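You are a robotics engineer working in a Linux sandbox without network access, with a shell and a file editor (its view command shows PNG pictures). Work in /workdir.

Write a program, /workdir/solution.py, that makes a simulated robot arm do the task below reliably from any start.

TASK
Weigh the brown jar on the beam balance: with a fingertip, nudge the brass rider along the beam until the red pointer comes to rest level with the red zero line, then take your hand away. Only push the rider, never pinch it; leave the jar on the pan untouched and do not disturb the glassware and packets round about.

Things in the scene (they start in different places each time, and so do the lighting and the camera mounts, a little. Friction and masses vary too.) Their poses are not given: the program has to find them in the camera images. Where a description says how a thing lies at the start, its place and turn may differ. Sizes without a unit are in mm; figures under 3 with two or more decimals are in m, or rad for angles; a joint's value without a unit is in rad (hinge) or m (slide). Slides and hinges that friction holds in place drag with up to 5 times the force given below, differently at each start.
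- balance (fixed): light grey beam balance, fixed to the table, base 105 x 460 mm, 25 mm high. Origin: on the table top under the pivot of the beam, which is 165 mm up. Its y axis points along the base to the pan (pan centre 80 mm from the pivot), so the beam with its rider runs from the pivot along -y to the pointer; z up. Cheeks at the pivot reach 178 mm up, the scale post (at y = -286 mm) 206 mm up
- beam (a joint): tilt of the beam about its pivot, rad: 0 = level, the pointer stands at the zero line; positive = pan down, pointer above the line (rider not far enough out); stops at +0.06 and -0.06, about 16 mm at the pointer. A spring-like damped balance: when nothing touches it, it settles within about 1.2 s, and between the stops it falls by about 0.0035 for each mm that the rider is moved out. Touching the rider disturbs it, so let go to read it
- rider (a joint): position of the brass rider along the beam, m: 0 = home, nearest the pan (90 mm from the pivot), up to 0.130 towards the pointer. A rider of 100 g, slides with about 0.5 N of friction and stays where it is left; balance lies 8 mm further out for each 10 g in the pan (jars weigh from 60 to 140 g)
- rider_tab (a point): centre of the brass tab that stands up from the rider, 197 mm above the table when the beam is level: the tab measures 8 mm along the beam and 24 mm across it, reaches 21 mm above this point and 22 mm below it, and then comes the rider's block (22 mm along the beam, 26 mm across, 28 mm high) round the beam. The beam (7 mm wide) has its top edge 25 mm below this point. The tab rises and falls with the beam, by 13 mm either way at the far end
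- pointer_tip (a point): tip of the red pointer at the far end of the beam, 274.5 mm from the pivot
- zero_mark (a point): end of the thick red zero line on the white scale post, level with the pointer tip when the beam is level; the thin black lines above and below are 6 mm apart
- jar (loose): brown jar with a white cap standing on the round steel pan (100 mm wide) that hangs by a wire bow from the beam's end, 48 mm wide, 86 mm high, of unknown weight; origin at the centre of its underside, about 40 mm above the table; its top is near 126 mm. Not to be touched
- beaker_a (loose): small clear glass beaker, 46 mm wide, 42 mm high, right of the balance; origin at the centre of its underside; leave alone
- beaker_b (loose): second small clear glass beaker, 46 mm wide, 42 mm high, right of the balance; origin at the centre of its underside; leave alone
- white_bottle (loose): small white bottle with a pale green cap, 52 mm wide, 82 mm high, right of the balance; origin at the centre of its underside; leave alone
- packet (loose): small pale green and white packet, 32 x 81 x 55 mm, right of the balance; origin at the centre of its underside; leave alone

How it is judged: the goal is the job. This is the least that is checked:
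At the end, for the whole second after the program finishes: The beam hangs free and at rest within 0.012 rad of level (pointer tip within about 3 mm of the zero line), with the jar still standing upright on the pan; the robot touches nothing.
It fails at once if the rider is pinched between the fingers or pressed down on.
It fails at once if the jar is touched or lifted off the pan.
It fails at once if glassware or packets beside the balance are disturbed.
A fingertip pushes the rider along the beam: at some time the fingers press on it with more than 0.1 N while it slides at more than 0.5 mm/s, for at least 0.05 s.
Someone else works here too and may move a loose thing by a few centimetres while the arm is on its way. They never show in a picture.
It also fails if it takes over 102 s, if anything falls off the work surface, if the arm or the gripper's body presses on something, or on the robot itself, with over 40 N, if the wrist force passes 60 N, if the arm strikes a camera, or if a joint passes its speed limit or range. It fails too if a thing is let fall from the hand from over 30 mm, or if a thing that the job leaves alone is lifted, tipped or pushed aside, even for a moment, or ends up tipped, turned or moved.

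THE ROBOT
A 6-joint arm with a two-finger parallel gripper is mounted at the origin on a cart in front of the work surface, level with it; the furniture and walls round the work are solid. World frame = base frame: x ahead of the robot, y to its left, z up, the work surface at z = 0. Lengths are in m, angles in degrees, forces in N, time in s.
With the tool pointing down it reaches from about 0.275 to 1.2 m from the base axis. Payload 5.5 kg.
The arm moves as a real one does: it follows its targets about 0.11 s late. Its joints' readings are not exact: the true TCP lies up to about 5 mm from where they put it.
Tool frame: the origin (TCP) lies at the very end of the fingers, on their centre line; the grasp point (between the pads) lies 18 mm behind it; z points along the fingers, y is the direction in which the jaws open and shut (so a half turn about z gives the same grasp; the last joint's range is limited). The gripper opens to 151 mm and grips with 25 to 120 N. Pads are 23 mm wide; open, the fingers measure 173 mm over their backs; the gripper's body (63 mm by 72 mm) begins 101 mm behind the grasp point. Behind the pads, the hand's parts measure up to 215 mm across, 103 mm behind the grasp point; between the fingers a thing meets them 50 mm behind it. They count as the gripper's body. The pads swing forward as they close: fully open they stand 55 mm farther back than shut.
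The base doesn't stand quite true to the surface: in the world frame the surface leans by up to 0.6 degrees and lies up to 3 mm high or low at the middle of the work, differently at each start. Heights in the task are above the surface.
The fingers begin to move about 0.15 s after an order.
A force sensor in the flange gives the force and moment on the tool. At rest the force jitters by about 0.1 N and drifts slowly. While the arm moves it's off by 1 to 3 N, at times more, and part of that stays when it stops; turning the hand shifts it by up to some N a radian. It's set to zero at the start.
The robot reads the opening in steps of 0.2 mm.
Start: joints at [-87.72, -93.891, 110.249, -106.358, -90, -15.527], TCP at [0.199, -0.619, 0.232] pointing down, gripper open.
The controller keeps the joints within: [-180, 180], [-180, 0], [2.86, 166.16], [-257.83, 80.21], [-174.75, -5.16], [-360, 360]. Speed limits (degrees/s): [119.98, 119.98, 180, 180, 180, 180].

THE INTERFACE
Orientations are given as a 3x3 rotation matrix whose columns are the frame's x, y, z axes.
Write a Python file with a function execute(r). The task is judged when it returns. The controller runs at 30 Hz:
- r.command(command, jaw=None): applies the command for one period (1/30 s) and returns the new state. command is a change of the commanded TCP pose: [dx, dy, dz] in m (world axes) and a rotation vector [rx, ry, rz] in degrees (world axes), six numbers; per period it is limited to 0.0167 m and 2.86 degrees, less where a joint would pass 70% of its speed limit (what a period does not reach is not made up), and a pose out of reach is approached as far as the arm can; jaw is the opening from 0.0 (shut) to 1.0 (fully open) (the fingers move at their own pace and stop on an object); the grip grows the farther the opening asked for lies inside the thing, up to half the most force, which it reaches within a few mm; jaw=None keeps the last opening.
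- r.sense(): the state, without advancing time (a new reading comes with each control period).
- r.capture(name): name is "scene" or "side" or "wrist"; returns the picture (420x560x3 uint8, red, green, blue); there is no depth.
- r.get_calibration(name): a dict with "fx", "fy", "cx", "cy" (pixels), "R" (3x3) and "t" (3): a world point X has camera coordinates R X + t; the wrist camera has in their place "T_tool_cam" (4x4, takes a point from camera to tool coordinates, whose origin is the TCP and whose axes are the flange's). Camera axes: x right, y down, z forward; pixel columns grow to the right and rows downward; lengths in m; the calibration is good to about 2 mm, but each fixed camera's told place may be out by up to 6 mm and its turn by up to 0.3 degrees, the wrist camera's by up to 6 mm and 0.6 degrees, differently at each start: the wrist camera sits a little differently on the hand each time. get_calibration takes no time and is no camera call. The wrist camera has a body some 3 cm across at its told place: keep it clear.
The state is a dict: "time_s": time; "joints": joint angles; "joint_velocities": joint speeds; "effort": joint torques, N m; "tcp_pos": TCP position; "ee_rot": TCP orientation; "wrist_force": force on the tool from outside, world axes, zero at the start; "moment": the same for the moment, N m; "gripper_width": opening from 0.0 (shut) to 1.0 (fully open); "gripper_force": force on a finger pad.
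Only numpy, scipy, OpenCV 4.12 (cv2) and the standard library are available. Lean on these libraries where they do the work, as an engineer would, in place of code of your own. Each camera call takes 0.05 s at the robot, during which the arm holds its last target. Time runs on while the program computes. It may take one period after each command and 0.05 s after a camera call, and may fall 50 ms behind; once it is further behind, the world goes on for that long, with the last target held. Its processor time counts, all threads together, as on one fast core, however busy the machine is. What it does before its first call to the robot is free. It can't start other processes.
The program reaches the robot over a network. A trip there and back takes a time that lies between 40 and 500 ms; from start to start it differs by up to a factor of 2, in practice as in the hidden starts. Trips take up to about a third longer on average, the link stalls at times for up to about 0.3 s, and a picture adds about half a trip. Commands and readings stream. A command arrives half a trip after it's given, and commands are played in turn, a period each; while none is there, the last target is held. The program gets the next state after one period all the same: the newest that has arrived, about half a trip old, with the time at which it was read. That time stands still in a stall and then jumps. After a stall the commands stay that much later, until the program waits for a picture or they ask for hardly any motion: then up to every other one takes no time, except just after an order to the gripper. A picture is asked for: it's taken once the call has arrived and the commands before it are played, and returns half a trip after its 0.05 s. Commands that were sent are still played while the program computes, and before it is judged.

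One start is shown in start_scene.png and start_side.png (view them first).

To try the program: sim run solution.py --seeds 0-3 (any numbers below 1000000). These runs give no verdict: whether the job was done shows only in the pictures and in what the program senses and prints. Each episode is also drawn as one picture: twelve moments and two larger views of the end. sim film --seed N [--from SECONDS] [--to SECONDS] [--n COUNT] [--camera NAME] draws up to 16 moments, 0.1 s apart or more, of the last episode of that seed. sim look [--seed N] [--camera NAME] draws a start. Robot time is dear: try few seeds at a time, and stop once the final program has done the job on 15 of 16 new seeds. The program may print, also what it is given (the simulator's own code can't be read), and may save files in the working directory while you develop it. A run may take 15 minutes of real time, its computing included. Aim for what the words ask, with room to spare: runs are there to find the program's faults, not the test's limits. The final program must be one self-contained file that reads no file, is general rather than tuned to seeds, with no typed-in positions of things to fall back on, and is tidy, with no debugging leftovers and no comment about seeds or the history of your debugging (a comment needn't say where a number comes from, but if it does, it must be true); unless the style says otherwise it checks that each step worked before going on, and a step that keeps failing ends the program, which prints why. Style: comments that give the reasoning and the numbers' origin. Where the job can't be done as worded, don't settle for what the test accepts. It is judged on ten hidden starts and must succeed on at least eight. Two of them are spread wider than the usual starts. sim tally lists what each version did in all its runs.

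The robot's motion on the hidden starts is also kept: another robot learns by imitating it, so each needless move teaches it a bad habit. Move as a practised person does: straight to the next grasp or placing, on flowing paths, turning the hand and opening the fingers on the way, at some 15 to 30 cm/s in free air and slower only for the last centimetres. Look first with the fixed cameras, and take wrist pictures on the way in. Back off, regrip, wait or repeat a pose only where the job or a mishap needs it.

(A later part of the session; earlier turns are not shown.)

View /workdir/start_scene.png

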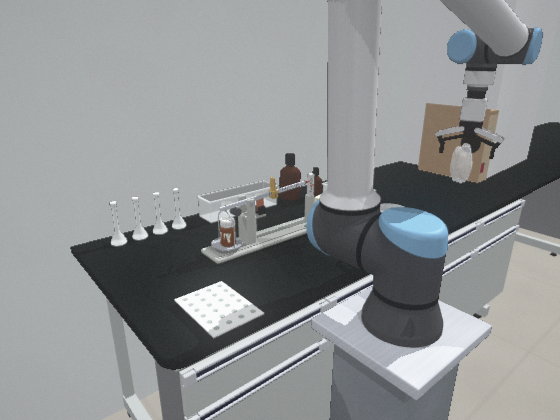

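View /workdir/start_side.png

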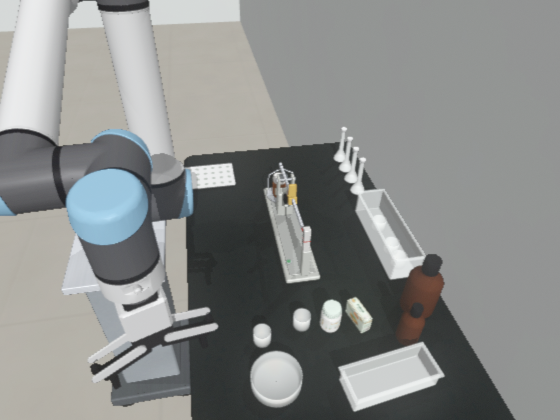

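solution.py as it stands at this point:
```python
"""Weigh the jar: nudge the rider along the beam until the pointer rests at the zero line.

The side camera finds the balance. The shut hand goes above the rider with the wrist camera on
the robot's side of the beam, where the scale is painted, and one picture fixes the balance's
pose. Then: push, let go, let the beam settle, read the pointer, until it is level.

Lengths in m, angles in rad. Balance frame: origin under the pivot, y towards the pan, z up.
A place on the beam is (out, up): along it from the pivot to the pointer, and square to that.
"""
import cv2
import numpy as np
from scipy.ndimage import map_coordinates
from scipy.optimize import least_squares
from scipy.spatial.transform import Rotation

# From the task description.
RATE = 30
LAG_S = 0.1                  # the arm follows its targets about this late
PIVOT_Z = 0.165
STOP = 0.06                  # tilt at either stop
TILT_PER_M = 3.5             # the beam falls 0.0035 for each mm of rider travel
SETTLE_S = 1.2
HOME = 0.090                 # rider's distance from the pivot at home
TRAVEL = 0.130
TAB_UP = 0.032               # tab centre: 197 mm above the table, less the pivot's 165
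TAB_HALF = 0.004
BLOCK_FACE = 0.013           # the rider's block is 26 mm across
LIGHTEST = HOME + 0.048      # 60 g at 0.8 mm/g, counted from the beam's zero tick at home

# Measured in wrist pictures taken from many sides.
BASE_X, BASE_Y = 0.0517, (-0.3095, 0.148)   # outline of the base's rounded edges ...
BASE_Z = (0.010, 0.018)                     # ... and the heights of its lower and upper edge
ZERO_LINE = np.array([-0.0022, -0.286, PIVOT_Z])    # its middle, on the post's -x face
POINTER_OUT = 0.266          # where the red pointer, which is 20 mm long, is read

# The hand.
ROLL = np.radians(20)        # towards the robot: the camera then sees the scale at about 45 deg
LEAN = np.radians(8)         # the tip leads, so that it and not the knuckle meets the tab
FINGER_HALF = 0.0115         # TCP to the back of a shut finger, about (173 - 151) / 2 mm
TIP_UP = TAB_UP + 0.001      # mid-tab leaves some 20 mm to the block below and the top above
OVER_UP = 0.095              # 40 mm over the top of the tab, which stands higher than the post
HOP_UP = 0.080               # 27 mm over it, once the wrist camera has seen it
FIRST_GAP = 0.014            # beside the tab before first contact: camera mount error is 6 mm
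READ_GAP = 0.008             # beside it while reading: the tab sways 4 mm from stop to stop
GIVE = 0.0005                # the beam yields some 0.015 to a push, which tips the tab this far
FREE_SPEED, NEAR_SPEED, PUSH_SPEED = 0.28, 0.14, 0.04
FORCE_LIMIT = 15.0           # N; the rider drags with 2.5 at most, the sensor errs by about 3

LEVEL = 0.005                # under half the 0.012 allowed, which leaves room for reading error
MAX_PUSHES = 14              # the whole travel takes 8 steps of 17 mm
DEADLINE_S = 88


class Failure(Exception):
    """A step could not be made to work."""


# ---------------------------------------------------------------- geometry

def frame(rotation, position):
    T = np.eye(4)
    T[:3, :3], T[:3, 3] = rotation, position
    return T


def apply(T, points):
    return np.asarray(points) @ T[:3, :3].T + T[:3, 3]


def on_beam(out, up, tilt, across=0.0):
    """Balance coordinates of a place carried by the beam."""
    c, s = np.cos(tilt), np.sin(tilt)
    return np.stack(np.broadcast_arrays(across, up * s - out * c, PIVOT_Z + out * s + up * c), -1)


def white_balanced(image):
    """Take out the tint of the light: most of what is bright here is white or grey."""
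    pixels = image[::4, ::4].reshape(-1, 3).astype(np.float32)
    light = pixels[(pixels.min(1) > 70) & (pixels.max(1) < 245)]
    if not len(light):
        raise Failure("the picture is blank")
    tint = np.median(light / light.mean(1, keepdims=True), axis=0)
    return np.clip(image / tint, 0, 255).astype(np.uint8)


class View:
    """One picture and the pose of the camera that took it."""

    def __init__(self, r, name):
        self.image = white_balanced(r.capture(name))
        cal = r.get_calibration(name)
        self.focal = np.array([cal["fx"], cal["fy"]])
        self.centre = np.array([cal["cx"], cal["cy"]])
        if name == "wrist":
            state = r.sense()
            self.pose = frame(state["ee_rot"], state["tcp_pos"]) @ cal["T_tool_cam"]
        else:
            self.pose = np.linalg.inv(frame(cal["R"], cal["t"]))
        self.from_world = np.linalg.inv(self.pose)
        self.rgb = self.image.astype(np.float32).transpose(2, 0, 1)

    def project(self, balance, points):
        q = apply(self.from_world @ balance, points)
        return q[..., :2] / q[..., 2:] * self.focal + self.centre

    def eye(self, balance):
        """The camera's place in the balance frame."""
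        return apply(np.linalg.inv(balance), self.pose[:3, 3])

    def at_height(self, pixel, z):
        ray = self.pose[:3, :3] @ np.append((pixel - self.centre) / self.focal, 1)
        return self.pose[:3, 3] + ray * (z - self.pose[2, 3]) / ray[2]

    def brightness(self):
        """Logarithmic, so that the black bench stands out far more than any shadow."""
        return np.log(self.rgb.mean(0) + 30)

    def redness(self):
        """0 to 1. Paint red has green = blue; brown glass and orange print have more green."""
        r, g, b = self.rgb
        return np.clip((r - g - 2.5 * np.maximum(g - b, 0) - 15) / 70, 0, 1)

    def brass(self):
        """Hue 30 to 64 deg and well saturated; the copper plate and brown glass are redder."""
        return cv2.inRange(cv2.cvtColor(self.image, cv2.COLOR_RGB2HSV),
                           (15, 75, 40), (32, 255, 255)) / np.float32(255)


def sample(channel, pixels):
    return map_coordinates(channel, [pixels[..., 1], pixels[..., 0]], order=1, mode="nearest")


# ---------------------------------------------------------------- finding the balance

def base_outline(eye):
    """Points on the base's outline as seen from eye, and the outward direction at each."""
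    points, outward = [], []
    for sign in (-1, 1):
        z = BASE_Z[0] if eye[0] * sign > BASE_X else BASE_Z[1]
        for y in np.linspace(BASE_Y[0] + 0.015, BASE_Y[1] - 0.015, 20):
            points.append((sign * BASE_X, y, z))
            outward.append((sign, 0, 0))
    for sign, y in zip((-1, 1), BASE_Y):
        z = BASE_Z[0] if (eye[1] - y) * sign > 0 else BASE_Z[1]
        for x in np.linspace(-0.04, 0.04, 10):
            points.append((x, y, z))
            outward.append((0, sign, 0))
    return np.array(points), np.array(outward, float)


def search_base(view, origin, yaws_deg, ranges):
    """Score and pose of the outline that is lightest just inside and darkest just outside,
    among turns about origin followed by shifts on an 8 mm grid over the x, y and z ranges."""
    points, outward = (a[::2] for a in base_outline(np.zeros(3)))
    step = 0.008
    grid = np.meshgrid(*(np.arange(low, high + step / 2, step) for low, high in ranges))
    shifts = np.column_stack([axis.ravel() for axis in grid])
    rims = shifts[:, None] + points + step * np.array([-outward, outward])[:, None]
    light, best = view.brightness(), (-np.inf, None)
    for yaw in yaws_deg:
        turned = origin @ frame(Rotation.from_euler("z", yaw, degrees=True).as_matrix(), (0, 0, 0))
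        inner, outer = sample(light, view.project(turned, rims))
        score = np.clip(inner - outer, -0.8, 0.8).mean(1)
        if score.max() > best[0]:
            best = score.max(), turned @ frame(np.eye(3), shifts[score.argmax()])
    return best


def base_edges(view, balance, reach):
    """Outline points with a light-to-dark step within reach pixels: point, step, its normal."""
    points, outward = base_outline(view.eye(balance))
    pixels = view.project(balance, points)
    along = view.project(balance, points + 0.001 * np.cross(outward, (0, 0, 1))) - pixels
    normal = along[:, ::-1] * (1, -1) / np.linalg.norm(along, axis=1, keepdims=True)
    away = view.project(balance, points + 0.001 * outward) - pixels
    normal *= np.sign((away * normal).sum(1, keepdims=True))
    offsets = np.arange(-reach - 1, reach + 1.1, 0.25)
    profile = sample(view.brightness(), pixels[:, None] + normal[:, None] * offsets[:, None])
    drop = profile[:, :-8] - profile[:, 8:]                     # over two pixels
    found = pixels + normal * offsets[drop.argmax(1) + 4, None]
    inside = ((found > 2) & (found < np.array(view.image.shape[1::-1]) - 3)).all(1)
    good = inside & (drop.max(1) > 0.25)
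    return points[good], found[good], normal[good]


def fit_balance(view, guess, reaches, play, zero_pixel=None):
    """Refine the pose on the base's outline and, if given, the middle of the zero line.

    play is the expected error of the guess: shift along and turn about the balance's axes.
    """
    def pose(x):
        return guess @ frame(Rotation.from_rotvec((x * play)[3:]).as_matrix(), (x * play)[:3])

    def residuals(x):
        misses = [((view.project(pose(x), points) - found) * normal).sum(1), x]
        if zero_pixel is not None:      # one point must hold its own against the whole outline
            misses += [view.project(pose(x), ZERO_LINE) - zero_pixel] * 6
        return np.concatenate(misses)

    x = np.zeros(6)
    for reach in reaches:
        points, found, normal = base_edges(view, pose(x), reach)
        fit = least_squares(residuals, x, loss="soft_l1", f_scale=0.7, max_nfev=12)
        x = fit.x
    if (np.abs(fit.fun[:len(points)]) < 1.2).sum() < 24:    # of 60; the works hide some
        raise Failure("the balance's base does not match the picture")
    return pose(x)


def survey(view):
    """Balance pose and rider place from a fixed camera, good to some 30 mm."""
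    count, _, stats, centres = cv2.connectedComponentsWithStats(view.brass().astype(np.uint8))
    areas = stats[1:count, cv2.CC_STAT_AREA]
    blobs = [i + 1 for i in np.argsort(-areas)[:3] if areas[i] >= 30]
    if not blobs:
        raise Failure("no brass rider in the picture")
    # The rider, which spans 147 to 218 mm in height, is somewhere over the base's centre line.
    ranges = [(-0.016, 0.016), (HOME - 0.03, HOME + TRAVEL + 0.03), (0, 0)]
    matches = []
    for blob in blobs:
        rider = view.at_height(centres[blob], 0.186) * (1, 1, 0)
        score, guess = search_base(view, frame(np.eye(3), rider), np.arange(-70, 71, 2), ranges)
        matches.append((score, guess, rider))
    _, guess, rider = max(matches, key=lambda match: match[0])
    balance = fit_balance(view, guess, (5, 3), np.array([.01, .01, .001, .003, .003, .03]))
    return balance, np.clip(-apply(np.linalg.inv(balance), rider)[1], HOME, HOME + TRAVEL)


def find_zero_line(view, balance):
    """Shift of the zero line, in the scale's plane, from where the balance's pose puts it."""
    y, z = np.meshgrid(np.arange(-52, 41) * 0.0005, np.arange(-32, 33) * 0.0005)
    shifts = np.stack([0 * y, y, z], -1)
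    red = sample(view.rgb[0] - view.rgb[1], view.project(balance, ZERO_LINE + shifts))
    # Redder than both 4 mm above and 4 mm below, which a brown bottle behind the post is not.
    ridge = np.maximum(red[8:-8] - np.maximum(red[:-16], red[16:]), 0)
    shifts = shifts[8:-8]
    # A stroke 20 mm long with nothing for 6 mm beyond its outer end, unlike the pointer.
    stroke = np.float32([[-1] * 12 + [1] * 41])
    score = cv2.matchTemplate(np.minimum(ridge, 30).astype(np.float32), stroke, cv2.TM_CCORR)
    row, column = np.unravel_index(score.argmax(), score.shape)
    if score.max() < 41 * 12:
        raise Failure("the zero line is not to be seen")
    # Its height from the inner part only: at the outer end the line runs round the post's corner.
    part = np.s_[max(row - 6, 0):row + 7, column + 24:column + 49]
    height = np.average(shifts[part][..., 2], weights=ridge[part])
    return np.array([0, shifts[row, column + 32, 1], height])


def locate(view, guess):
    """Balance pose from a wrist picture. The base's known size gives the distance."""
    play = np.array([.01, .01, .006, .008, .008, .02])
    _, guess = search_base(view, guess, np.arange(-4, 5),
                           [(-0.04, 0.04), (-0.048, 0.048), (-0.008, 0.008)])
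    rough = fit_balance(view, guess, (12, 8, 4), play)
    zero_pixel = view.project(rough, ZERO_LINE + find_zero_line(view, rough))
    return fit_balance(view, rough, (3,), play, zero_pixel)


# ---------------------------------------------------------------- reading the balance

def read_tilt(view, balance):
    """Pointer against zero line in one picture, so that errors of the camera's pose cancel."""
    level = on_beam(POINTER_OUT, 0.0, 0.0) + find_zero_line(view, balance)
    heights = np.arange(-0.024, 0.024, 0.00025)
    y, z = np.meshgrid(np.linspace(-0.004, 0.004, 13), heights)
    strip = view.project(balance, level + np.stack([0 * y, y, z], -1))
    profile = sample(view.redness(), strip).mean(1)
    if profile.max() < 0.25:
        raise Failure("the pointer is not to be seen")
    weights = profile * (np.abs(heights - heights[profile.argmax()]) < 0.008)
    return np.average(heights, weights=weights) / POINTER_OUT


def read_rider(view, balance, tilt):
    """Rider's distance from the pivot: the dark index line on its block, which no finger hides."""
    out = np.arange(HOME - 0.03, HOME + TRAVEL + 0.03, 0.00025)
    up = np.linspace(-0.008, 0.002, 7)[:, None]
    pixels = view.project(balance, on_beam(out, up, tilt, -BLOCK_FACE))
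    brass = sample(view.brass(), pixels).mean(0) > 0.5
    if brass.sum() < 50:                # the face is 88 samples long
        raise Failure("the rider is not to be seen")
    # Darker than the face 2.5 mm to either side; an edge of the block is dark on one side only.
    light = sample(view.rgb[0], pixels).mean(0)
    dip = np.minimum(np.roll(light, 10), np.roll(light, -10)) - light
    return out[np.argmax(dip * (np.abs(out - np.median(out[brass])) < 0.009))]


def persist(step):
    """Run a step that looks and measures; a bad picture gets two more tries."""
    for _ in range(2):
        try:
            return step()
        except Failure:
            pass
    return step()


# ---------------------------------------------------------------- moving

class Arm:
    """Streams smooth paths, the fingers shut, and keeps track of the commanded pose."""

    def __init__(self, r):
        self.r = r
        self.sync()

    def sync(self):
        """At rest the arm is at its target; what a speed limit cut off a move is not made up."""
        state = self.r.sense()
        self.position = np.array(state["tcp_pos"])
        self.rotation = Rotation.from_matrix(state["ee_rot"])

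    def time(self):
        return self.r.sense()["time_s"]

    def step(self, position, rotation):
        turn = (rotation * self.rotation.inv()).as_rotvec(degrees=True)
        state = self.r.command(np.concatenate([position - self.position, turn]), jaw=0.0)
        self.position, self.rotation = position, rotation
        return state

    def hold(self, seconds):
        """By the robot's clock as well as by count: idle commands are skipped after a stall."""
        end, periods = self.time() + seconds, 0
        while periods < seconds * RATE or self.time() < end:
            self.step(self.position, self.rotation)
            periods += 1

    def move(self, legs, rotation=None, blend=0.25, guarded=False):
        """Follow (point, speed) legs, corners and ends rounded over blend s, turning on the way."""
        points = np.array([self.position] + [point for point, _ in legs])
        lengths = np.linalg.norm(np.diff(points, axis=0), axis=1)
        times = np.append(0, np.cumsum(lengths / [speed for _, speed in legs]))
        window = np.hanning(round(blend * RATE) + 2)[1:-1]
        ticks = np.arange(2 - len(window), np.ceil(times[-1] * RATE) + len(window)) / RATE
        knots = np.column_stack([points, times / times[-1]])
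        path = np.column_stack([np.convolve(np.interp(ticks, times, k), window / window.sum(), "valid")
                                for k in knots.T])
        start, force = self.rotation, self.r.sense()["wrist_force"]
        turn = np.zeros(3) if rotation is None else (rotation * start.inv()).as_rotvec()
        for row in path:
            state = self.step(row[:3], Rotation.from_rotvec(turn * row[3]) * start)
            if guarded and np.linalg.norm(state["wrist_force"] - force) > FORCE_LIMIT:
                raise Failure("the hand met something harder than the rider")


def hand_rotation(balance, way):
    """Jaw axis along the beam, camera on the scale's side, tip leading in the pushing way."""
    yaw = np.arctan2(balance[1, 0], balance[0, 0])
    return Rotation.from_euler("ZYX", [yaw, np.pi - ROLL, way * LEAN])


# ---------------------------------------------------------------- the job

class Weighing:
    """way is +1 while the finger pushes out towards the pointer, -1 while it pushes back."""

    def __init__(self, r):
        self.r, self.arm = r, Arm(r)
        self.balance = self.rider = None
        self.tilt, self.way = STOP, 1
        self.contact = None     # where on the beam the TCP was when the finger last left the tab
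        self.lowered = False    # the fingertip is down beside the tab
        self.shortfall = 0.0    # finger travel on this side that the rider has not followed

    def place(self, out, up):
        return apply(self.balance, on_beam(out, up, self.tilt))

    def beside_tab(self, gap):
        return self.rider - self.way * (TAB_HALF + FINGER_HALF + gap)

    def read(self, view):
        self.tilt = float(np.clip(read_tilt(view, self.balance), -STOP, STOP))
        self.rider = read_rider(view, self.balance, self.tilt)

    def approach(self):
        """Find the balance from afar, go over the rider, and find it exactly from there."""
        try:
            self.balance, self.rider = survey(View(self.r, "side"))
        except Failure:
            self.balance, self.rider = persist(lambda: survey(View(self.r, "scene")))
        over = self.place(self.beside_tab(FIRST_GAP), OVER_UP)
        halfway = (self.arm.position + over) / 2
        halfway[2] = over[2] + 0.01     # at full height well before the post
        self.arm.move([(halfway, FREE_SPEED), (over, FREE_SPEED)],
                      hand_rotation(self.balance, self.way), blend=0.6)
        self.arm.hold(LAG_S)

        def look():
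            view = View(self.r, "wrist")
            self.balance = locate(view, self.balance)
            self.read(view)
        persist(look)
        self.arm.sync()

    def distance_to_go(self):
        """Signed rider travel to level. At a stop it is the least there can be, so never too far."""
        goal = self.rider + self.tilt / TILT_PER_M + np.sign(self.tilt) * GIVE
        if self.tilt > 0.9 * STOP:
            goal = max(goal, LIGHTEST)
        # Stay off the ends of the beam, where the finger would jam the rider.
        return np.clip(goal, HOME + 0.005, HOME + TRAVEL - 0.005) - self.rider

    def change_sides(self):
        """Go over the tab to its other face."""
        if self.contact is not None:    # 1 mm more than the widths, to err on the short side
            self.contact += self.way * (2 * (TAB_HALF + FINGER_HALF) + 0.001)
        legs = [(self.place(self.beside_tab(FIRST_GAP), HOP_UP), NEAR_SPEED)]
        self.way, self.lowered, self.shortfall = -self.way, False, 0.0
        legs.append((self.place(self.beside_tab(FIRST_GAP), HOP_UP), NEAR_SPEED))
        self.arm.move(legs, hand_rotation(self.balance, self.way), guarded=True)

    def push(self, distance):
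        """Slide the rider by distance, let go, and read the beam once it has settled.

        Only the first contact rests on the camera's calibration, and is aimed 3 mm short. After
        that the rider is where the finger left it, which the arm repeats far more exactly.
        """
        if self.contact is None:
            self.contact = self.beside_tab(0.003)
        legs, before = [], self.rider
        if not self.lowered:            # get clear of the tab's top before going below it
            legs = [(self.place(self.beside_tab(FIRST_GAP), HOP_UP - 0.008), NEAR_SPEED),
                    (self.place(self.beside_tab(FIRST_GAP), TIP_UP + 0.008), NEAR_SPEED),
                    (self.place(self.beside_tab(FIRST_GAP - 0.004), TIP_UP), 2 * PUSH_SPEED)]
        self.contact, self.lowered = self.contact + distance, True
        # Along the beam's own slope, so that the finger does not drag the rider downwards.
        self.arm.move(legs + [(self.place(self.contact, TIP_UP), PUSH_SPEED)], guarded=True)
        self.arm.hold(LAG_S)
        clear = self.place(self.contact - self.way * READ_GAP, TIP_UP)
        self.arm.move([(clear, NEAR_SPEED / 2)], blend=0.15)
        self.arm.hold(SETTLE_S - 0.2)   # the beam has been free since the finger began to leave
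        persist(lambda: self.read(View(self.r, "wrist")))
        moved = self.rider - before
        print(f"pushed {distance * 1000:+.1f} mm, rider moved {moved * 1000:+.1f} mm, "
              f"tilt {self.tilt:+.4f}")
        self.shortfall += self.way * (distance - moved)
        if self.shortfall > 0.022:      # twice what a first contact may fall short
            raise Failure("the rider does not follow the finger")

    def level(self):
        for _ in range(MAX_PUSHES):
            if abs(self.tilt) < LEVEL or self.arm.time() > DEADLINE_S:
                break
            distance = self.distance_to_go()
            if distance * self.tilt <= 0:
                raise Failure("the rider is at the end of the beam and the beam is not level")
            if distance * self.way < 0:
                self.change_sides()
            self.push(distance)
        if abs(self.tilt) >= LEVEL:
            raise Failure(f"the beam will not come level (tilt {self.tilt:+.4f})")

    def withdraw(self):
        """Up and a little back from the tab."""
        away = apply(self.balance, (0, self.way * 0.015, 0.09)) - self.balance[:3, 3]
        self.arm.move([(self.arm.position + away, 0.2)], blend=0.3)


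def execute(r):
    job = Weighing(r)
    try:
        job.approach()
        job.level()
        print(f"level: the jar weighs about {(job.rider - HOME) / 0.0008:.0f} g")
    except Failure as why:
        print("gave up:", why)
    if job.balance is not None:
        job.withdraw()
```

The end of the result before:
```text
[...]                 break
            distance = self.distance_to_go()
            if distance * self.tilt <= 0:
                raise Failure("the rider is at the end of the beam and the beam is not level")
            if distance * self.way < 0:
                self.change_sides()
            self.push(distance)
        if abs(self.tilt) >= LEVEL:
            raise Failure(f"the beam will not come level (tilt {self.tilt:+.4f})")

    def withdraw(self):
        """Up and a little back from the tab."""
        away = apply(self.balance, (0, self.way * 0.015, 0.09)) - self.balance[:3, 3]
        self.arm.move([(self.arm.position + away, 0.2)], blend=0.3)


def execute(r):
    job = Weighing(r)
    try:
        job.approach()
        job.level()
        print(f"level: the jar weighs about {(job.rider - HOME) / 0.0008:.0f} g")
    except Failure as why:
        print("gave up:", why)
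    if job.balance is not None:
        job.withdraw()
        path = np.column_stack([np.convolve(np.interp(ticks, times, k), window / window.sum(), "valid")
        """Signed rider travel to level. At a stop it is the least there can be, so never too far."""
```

```bash
cd /workdir; python3 - <<'E'
import pickle,glob,numpy as np
print(np.round(sorted(abs(s[3]['joint_velocities']).max() for f in glob.glob('d/run*') for s in pickle.load(open(f,'rb'))[0] if s[0]=='wrist')[-8:],2))
s=open('solution.py').read()
s=s.replace('''        legs, before = [], self.rider
        if not self.lowered:            # get clear of the tab's top before going below it
''','''        before = self.rider
        if self.lowered:                # take up the beam's new height before touching
            legs = [(self.place(self.contact - self.way * 0.003, TIP_UP), 1.5 * PUSH_SPEED)]
        else:                           # get clear of the tab's top before going below it
''')
s=s.replace(" + np.sign(self.tilt) * GIVE","")
s=s.replace("GIVE = 0.0005                # the beam yields some 0.015 to a push, which tips the tab this far\n","")
s=s.replace("Signed rider travel to level. At a stop it is the least there can be, so never too far.","Signed rider travel to level. At a stop it is the least there can be: no overshoot.")
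s=s.replace('''        path = np.column_stack([np.convolve(np.interp(ticks, times, k), window / window.sum(), "valid")
''','''        window /= window.sum()
        path = np.column_stack([np.convolve(np.interp(ticks, times, k), window, "valid")
''')
s=s.replace('''            state = r.sense()
            self.pose''','''            state = r.sense()
            if np.abs(state["joint_velocities"]).max() > 3:     # deg/s; the pose would be stale
                raise Failure("the arm has not come to rest")
            self.pose''')
open('solution.py','w').write(s)
E
sim run solution.py --seeds 200-207 | grep -v drawn
```

```text
[0.68 0.88 0.89 0.99 1.03 1.11 1.25 1.72]
seed 200: ran (14.57 s, 0.08 s of it while the program computed)
  peaks (forces smoothed over 0.04 s; joint_speed as a share of its limit): {'wrist_N': 3.64, 'joint_speed': 0.46}
  printed:
    pushed +34.0 mm, rider moved +31.3 mm, tilt +0.0600
    pushed +17.1 mm, rider moved +17.3 mm, tilt +0.0089
    pushed +2.5 mm, rider moved +2.3 mm, tilt +0.0022
    level: the jar weighs about 81 g
seed 201: ran (16.55 s, 0.1 s of it while the program computed)
  peaks (forces smoothed over 0.04 s; joint_speed as a share of its limit): {'wrist_N': 2.39, 'joint_speed': 0.46}
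  printed:
    pushed +42.7 mm, rider moved +38.3 mm, tilt +0.0600
    pushed +17.1 mm, rider moved +17.3 mm, tilt +0.0600
    pushed +17.1 mm, rider moved +17.0 mm, tilt +0.0310
    pushed +8.9 mm, rider moved +8.5 mm, tilt +0.0029
    level: the jar weighs about 108 g
seed 202: ran (18.38 s, 0.12 s of it while the program computed)
  peaks (forces smoothed over 0.04 s; joint_speed as a share of its limit): {'wrist_N': 1.81, 'joint_speed': 0.56}
  printed:
    pushed +31.2 mm, rider moved +28.8 mm, tilt +0.0600
    pushed +17.1 mm, rider moved +17.0 mm, tilt +0.0600
    pushed +17.1 mm, rider moved +17.3 mm, tilt +0.0600
    pushed +17.1 mm, rider moved +17.3 mm, tilt +0.0063
    pushed +1.8 mm, rider moved +1.3 mm, tilt +0.0026
    level: the jar weighs about 123 g
seed 203: ran (11.99 s, 0.15 s of it while the program computed)
  peaks (forces smoothed over 0.04 s; joint_speed as a share of its limit): {'wrist_N': 2.14, 'joint_speed': 0.55}
  printed:
    pushed +29.2 mm, rider moved +24.3 mm, tilt +0.0576
    pushed +16.5 mm, rider moved +16.5 mm, tilt +0.0026
    level: the jar weighs about 74 g
seed 204: ran (12.73 s, 0.07 s of it while the program computed)
  peaks (forces smoothed over 0.04 s; joint_speed as a share of its limit): {'wrist_N': 3.67, 'joint_speed': 0.5}
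  printed:
    pushed +46.2 mm, rider moved +43.3 mm, tilt +0.0356
    pushed +10.2 mm, rider moved +10.0 mm, tilt +0.0025
    level: the jar weighs about 69 g
seed 205: ran (16.18 s, 0.14 s of it while the program computed)
  peaks (forces smoothed over 0.04 s; joint_speed as a share of its limit): {'wrist_N': 3.76, 'joint_speed': 0.51}
  printed:
    pushed +33.5 mm, rider moved +30.8 mm, tilt +0.0600
    pushed +17.1 mm, rider moved +17.3 mm, tilt +0.0594
    pushed +17.0 mm, rider moved +17.0 mm, tilt +0.0335
    pushed +9.6 mm, rider moved +9.0 mm, tilt +0.0034
    level: the jar weighs about 111 g
seed 206: ran (18.79 s, 0.07 s of it while the program computed)
  peaks (forces smoothed over 0.04 s; joint_speed as a share of its limit): {'wrist_N': 1.95, 'joint_speed': 0.45}
  printed:
    pushed +24.2 mm, rider moved +20.0 mm, tilt +0.0600
    pushed +17.1 mm, rider moved +17.3 mm, tilt +0.0600
    pushed +17.1 mm, rider moved +17.3 mm, tilt +0.0600
    pushed +17.1 mm, rider moved +17.3 mm, tilt +0.0435
    pushed +12.4 mm, rider moved +12.3 mm, tilt +0.0022
    level: the jar weighs about 135 g
seed 207: ran (15.52 s, 0.05 s of it while the program computed)
  peaks (forces smoothed over 0.04 s; joint_speed as a share of its limit): {'wrist_N': 2.33, 'joint_speed': 0.49}
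  printed:
    pushed +21.7 mm, rider moved +20.3 mm, tilt +0.0600
    pushed +17.1 mm, rider moved +17.3 mm, tilt +0.0600
    pushed +17.1 mm, rider moved +17.0 mm, tilt +0.0245
    pushed +7.0 mm, rider moved +6.8 mm, tilt +0.0026
    level: the jar weighs about 109 g
8 run
```

```bash
cd /workdir; sim run solution.py --seeds 208-215 | grep -v drawn; sim tally; python3 - <<'E'
import cv2,numpy as np,glob
I=[cv2.imread(glob.glob(f'pics/film_*_{s}.png')[0]) for s in range(200,216)]
A=[cv2.resize(i[705:905,130:600],(470,200)) for i in I]
B=[i[780:1080,760:1160] for i in I]
Z=[]
for i in I:
    w=i[675:,:600].astype(int);m=(w[...,2]>60)&(w[...,2]>3.5*w[...,1]);m[:,330:]=0;m[200:]=0;y,x=np.nonzero(m);y=int(np.median(y))+675;x=int(np.median(x))
    Z.append(cv2.resize(i[y-20:y+20,x-35:x+20],(275,200),interpolation=cv2.INTER_CUBIC))
g=lambda A,n:np.vstack([np.hstack(A[i:i+n]) for i in range(0,16,n)])
cv2.imwrite('v.png',g([np.hstack([z,a[:,:]]) for z,a in zip(Z,A)],2));cv2.imwrite('v2.png',g(B,4))
E
```

View /workdir/v.png

View /workdir/v2.png

```text
seed 208: ran (18.52 s, 0.15 s of it while the program computed)
  peaks (forces smoothed over 0.04 s; joint_speed as a share of its limit): {'wrist_N': 2.39, 'joint_speed': 0.46}
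  printed:
    pushed +22.0 mm, rider moved +13.8 mm, tilt +0.0600
    pushed +17.1 mm, rider moved +17.0 mm, tilt +0.0600
    pushed +17.1 mm, rider moved +17.3 mm, tilt +0.0600
    pushed +17.1 mm, rider moved +17.0 mm, tilt +0.0575
    pushed +16.4 mm, rider moved +16.3 mm, tilt +0.0023
    level: the jar weighs about 134 g
seed 209: ran (18.77 s, 0.15 s of it while the program computed)
  peaks (forces smoothed over 0.04 s; joint_speed as a share of its limit): {'wrist_N': 3.63, 'joint_speed': 0.58}
  printed:
    pushed +26.2 mm, rider moved +22.8 mm, tilt +0.0600
    pushed +17.1 mm, rider moved +17.0 mm, tilt +0.0600
    pushed +17.1 mm, rider moved +17.3 mm, tilt +0.0600
    pushed +17.1 mm, rider moved +17.3 mm, tilt +0.0458
    pushed +13.1 mm, rider moved +12.8 mm, tilt +0.0033
    level: the jar weighs about 136 g
seed 210: ran (19.04 s, 0.1 s of it while the program computed)
  peaks (forces smoothed over 0.04 s; joint_speed as a share of its limit): {'wrist_N': 2.99, 'joint_speed': 0.45}
  printed:
    pushed +36.5 mm, rider moved +28.8 mm, tilt +0.0600
    pushed +17.1 mm, rider moved +17.3 mm, tilt +0.0600
    pushed +17.1 mm, rider moved +17.0 mm, tilt +0.0600
    pushed +17.1 mm, rider moved +17.3 mm, tilt +0.0539
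    pushed +15.4 mm, rider moved +15.5 mm, tilt +0.0022
    level: the jar weighs about 134 g
seed 211: ran (11.57 s, 0.11 s of it while the program computed)
  peaks (forces smoothed over 0.04 s; joint_speed as a share of its limit): {'wrist_N': 3.78, 'joint_speed': 0.48}
  printed:
    pushed +21.5 mm, rider moved +17.0 mm, tilt +0.0576
    pushed +16.4 mm, rider moved +16.5 mm, tilt +0.0018
    level: the jar weighs about 75 g
seed 212: ran (18.44 s, 0.06 s of it while the program computed)
  peaks (forces smoothed over 0.04 s; joint_speed as a share of its limit): {'wrist_N': 1.8, 'joint_speed': 0.53}
  printed:
    pushed +20.5 mm, rider moved +19.3 mm, tilt +0.0600
    pushed +17.1 mm, rider moved +17.3 mm, tilt +0.0600
    pushed +17.1 mm, rider moved +17.0 mm, tilt +0.0600
    pushed +17.1 mm, rider moved +17.3 mm, tilt +0.0353
    pushed +10.1 mm, rider moved +10.0 mm, tilt +0.0036
    level: the jar weighs about 135 g
seed 213: ran (18.45 s, 0.08 s of it while the program computed)
  peaks (forces smoothed over 0.04 s; joint_speed as a share of its limit): {'wrist_N': 2.74, 'joint_speed': 0.46}
  printed:
    pushed +23.2 mm, rider moved +17.5 mm, tilt +0.0600
    pushed +17.1 mm, rider moved +17.0 mm, tilt +0.0600
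    pushed +17.1 mm, rider moved +17.3 mm, tilt +0.0600
    pushed +17.1 mm, rider moved +17.0 mm, tilt +0.0226
    pushed +6.5 mm, rider moved +6.0 mm, tilt +0.0023
    level: the jar weighs about 124 g
seed 214: ran (13.67 s, 0.16 s of it while the program computed)
  peaks (forces smoothed over 0.04 s; joint_speed as a share of its limit): {'wrist_N': 2.18, 'joint_speed': 0.49}
  printed:
    pushed +19.5 mm, rider moved +12.5 mm, tilt +0.0600
    pushed +17.1 mm, rider moved +17.3 mm, tilt +0.0234
    pushed +6.7 mm, rider moved +6.5 mm, tilt +0.0029
    level: the jar weighs about 81 g
seed 215: ran (14.2 s, 0.13 s of it while the program computed)
  peaks (forces smoothed over 0.04 s; joint_speed as a share of its limit): {'wrist_N': 2.86, 'joint_speed': 0.49}
  printed:
    pushed +33.7 mm, rider moved +28.8 mm, tilt +0.0600
    pushed +17.1 mm, rider moved +17.3 mm, tilt +0.0219
    pushed +6.3 mm, rider moved +6.0 mm, tilt +0.0014
    level: the jar weighs about 83 g
8 run
version 1, probe.py: 2 runs, on seeds 0-1; peak wrist force 0 N, highest fall 0 mm, largest shift of a thing to be left alone 0 mm
version 2, probe2.py: 1 runs, on seeds 0; peak wrist force 2 N, highest fall 0 mm, largest shift of a thing to be left alone 0 mm
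version 3, probe3.py: 1 runs, on seeds 0; peak wrist force 2 N, highest fall 0 mm, largest shift of a thing to be left alone 0 mm
version 4, dev.py: 2 runs, on seeds 0-1; peak wrist force 3 N, highest fall 0 mm, largest shift of a thing to be left alone 0 mm
version 5, dev.py: 1 runs, on seeds 1; peak wrist force 2 N, highest fall 0 mm, largest shift of a thing to be left alone 0 mm
version 6, dev.py: 5 runs, on seeds 7-11; peak wrist force 4 N, highest fall 0 mm, largest shift of a thing to be left alone 0 mm
version 7, solution.py: 8 runs, on seeds 100-107; peak wrist force 4 N, highest fall 0 mm, largest shift of a thing to be left alone 0 mm
version 8, solution.py as it stands: 16 runs, on seeds 200-215; peak wrist force 4 N, highest fall 0 mm, largest shift of a thing to be left alone 0 mm
```

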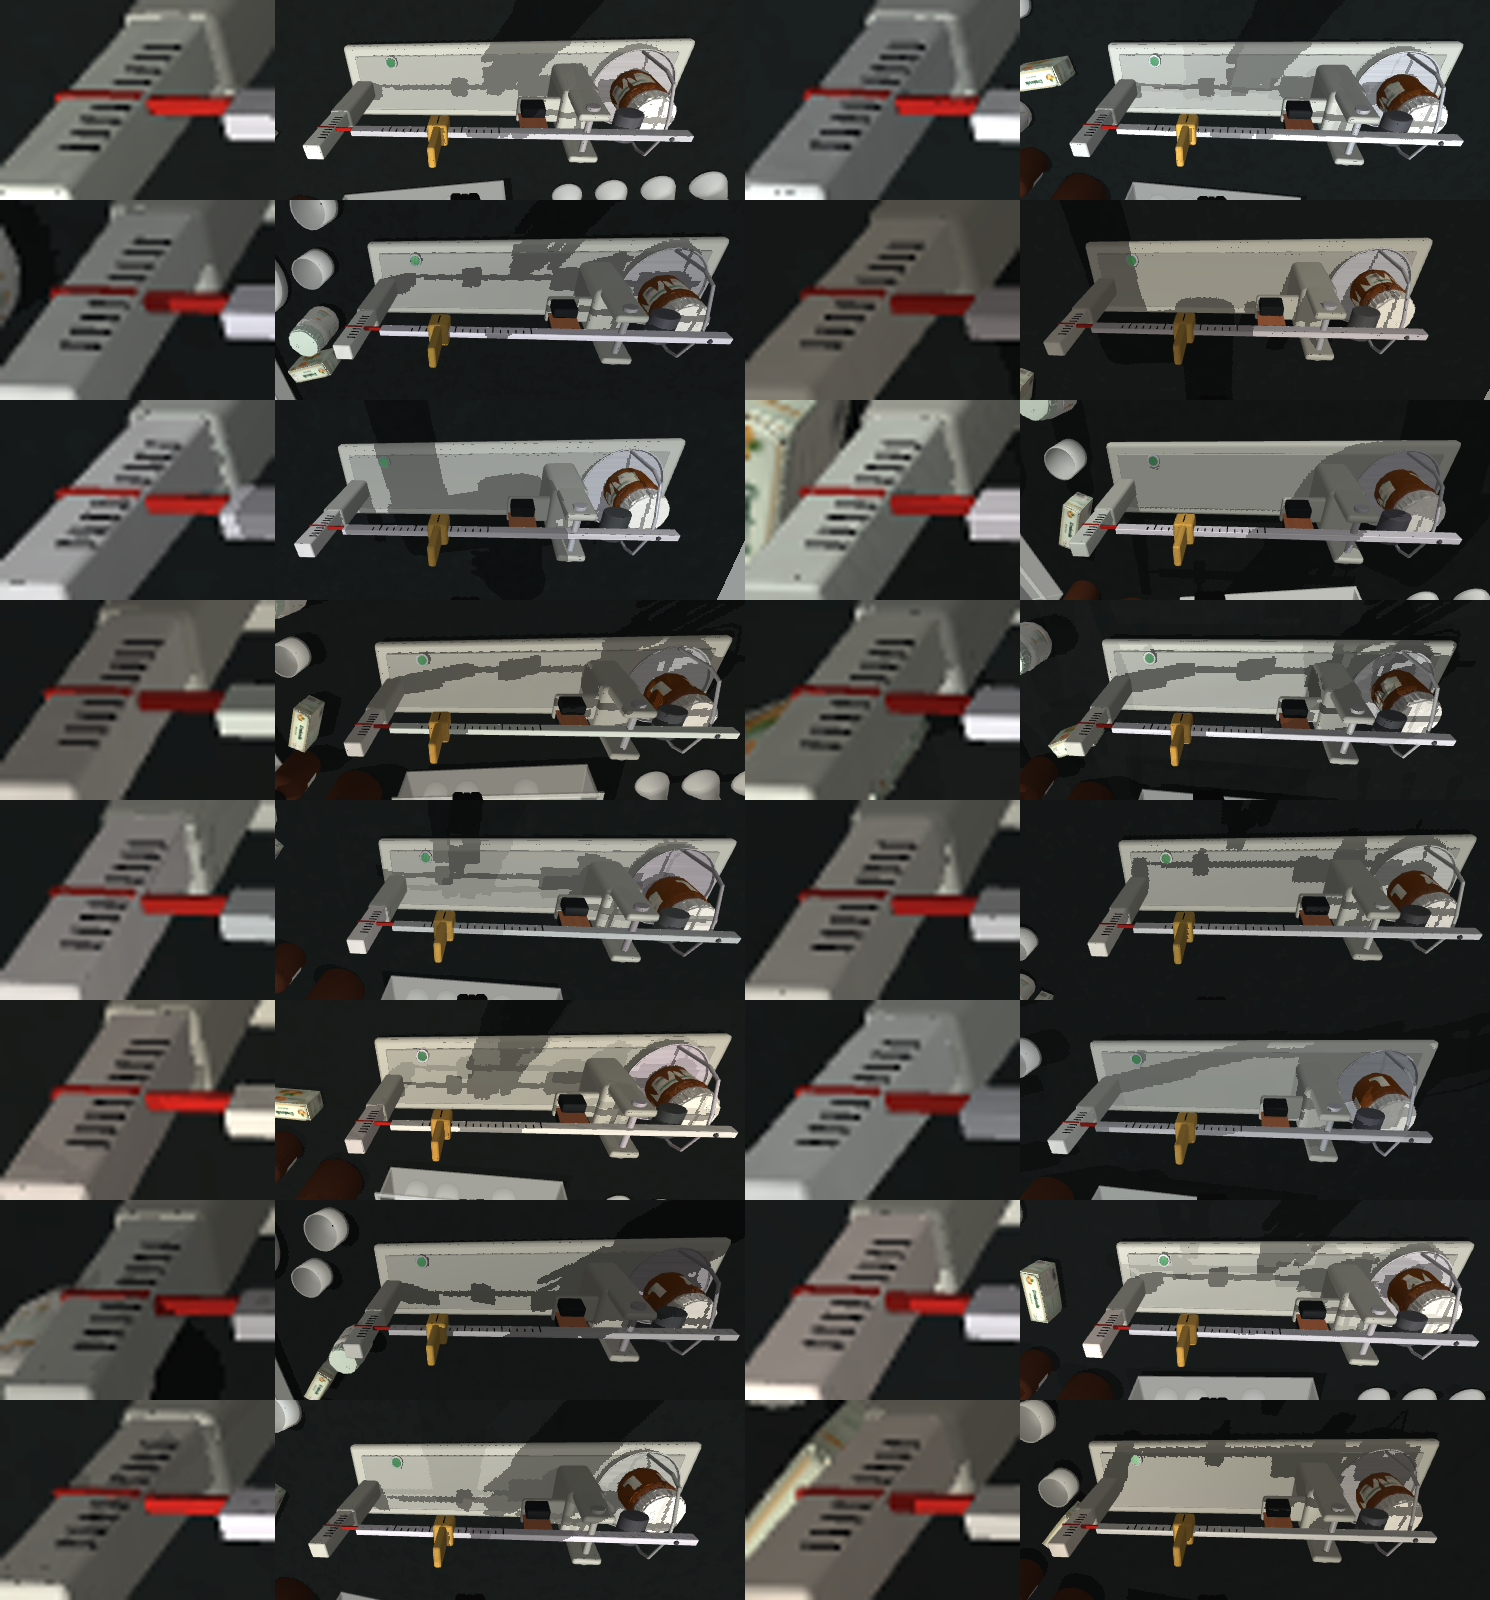

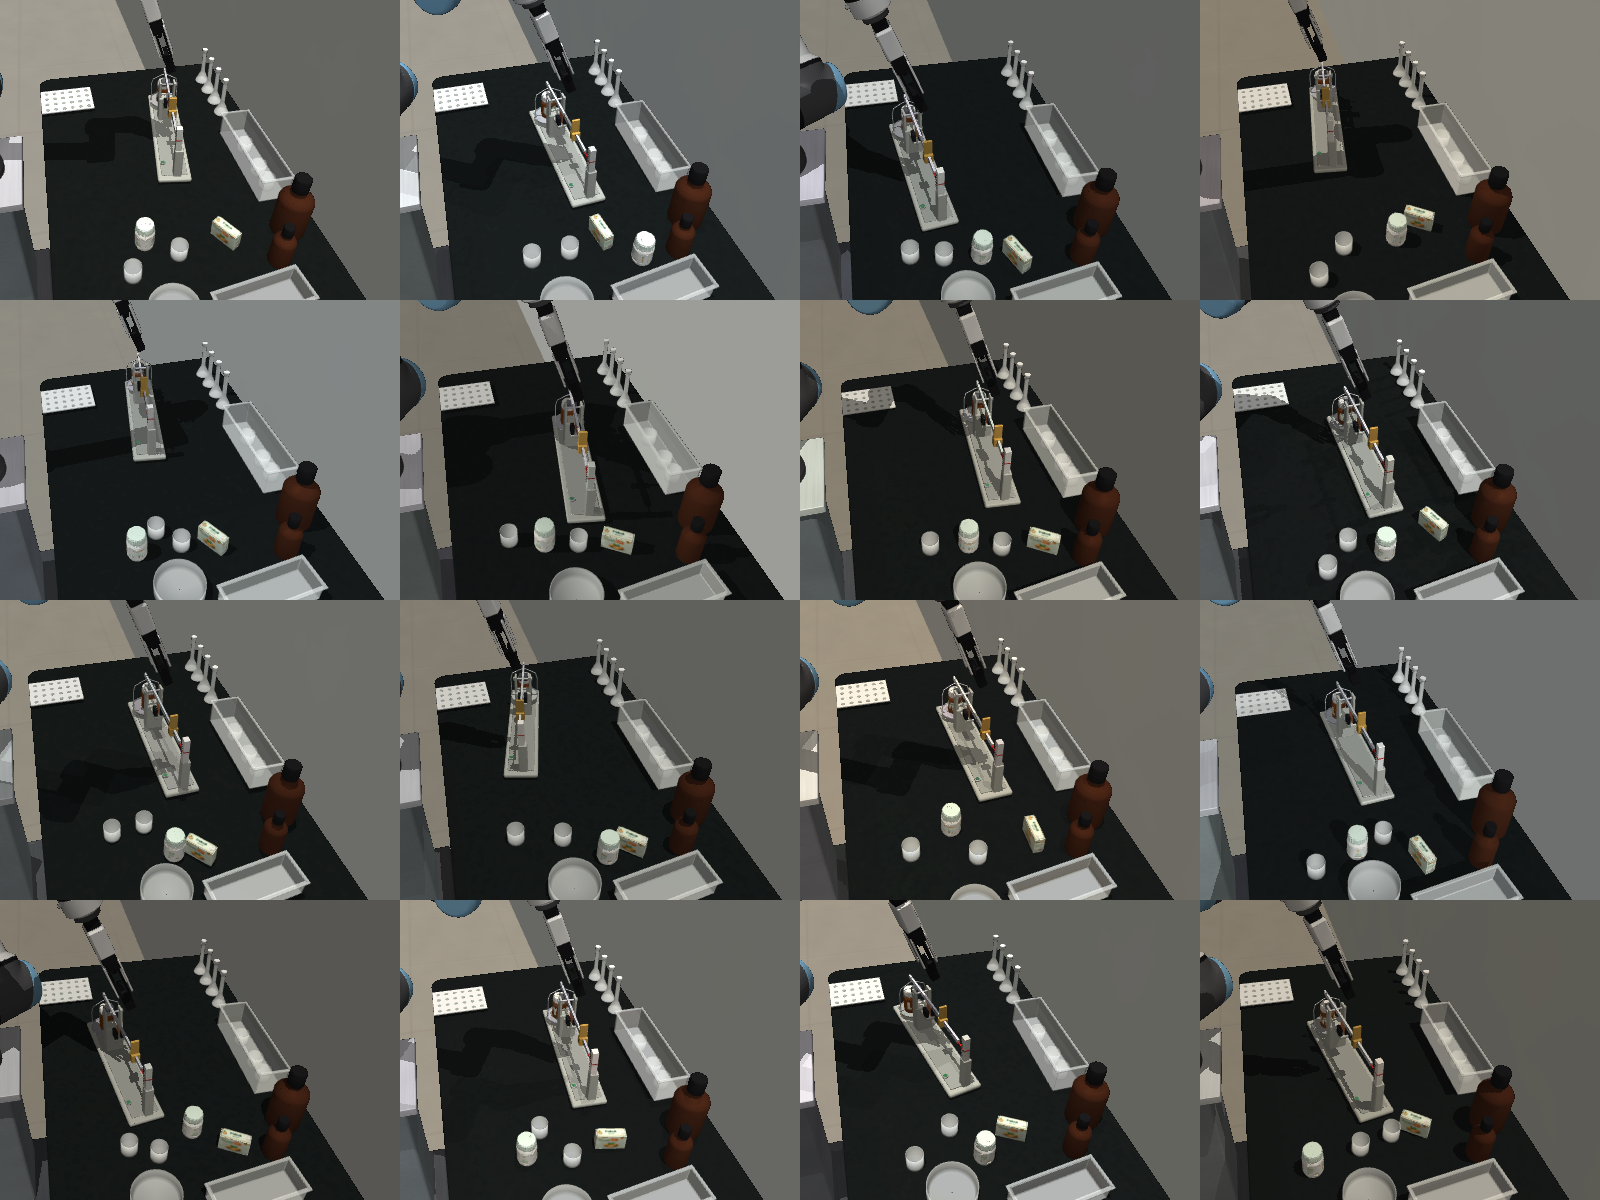

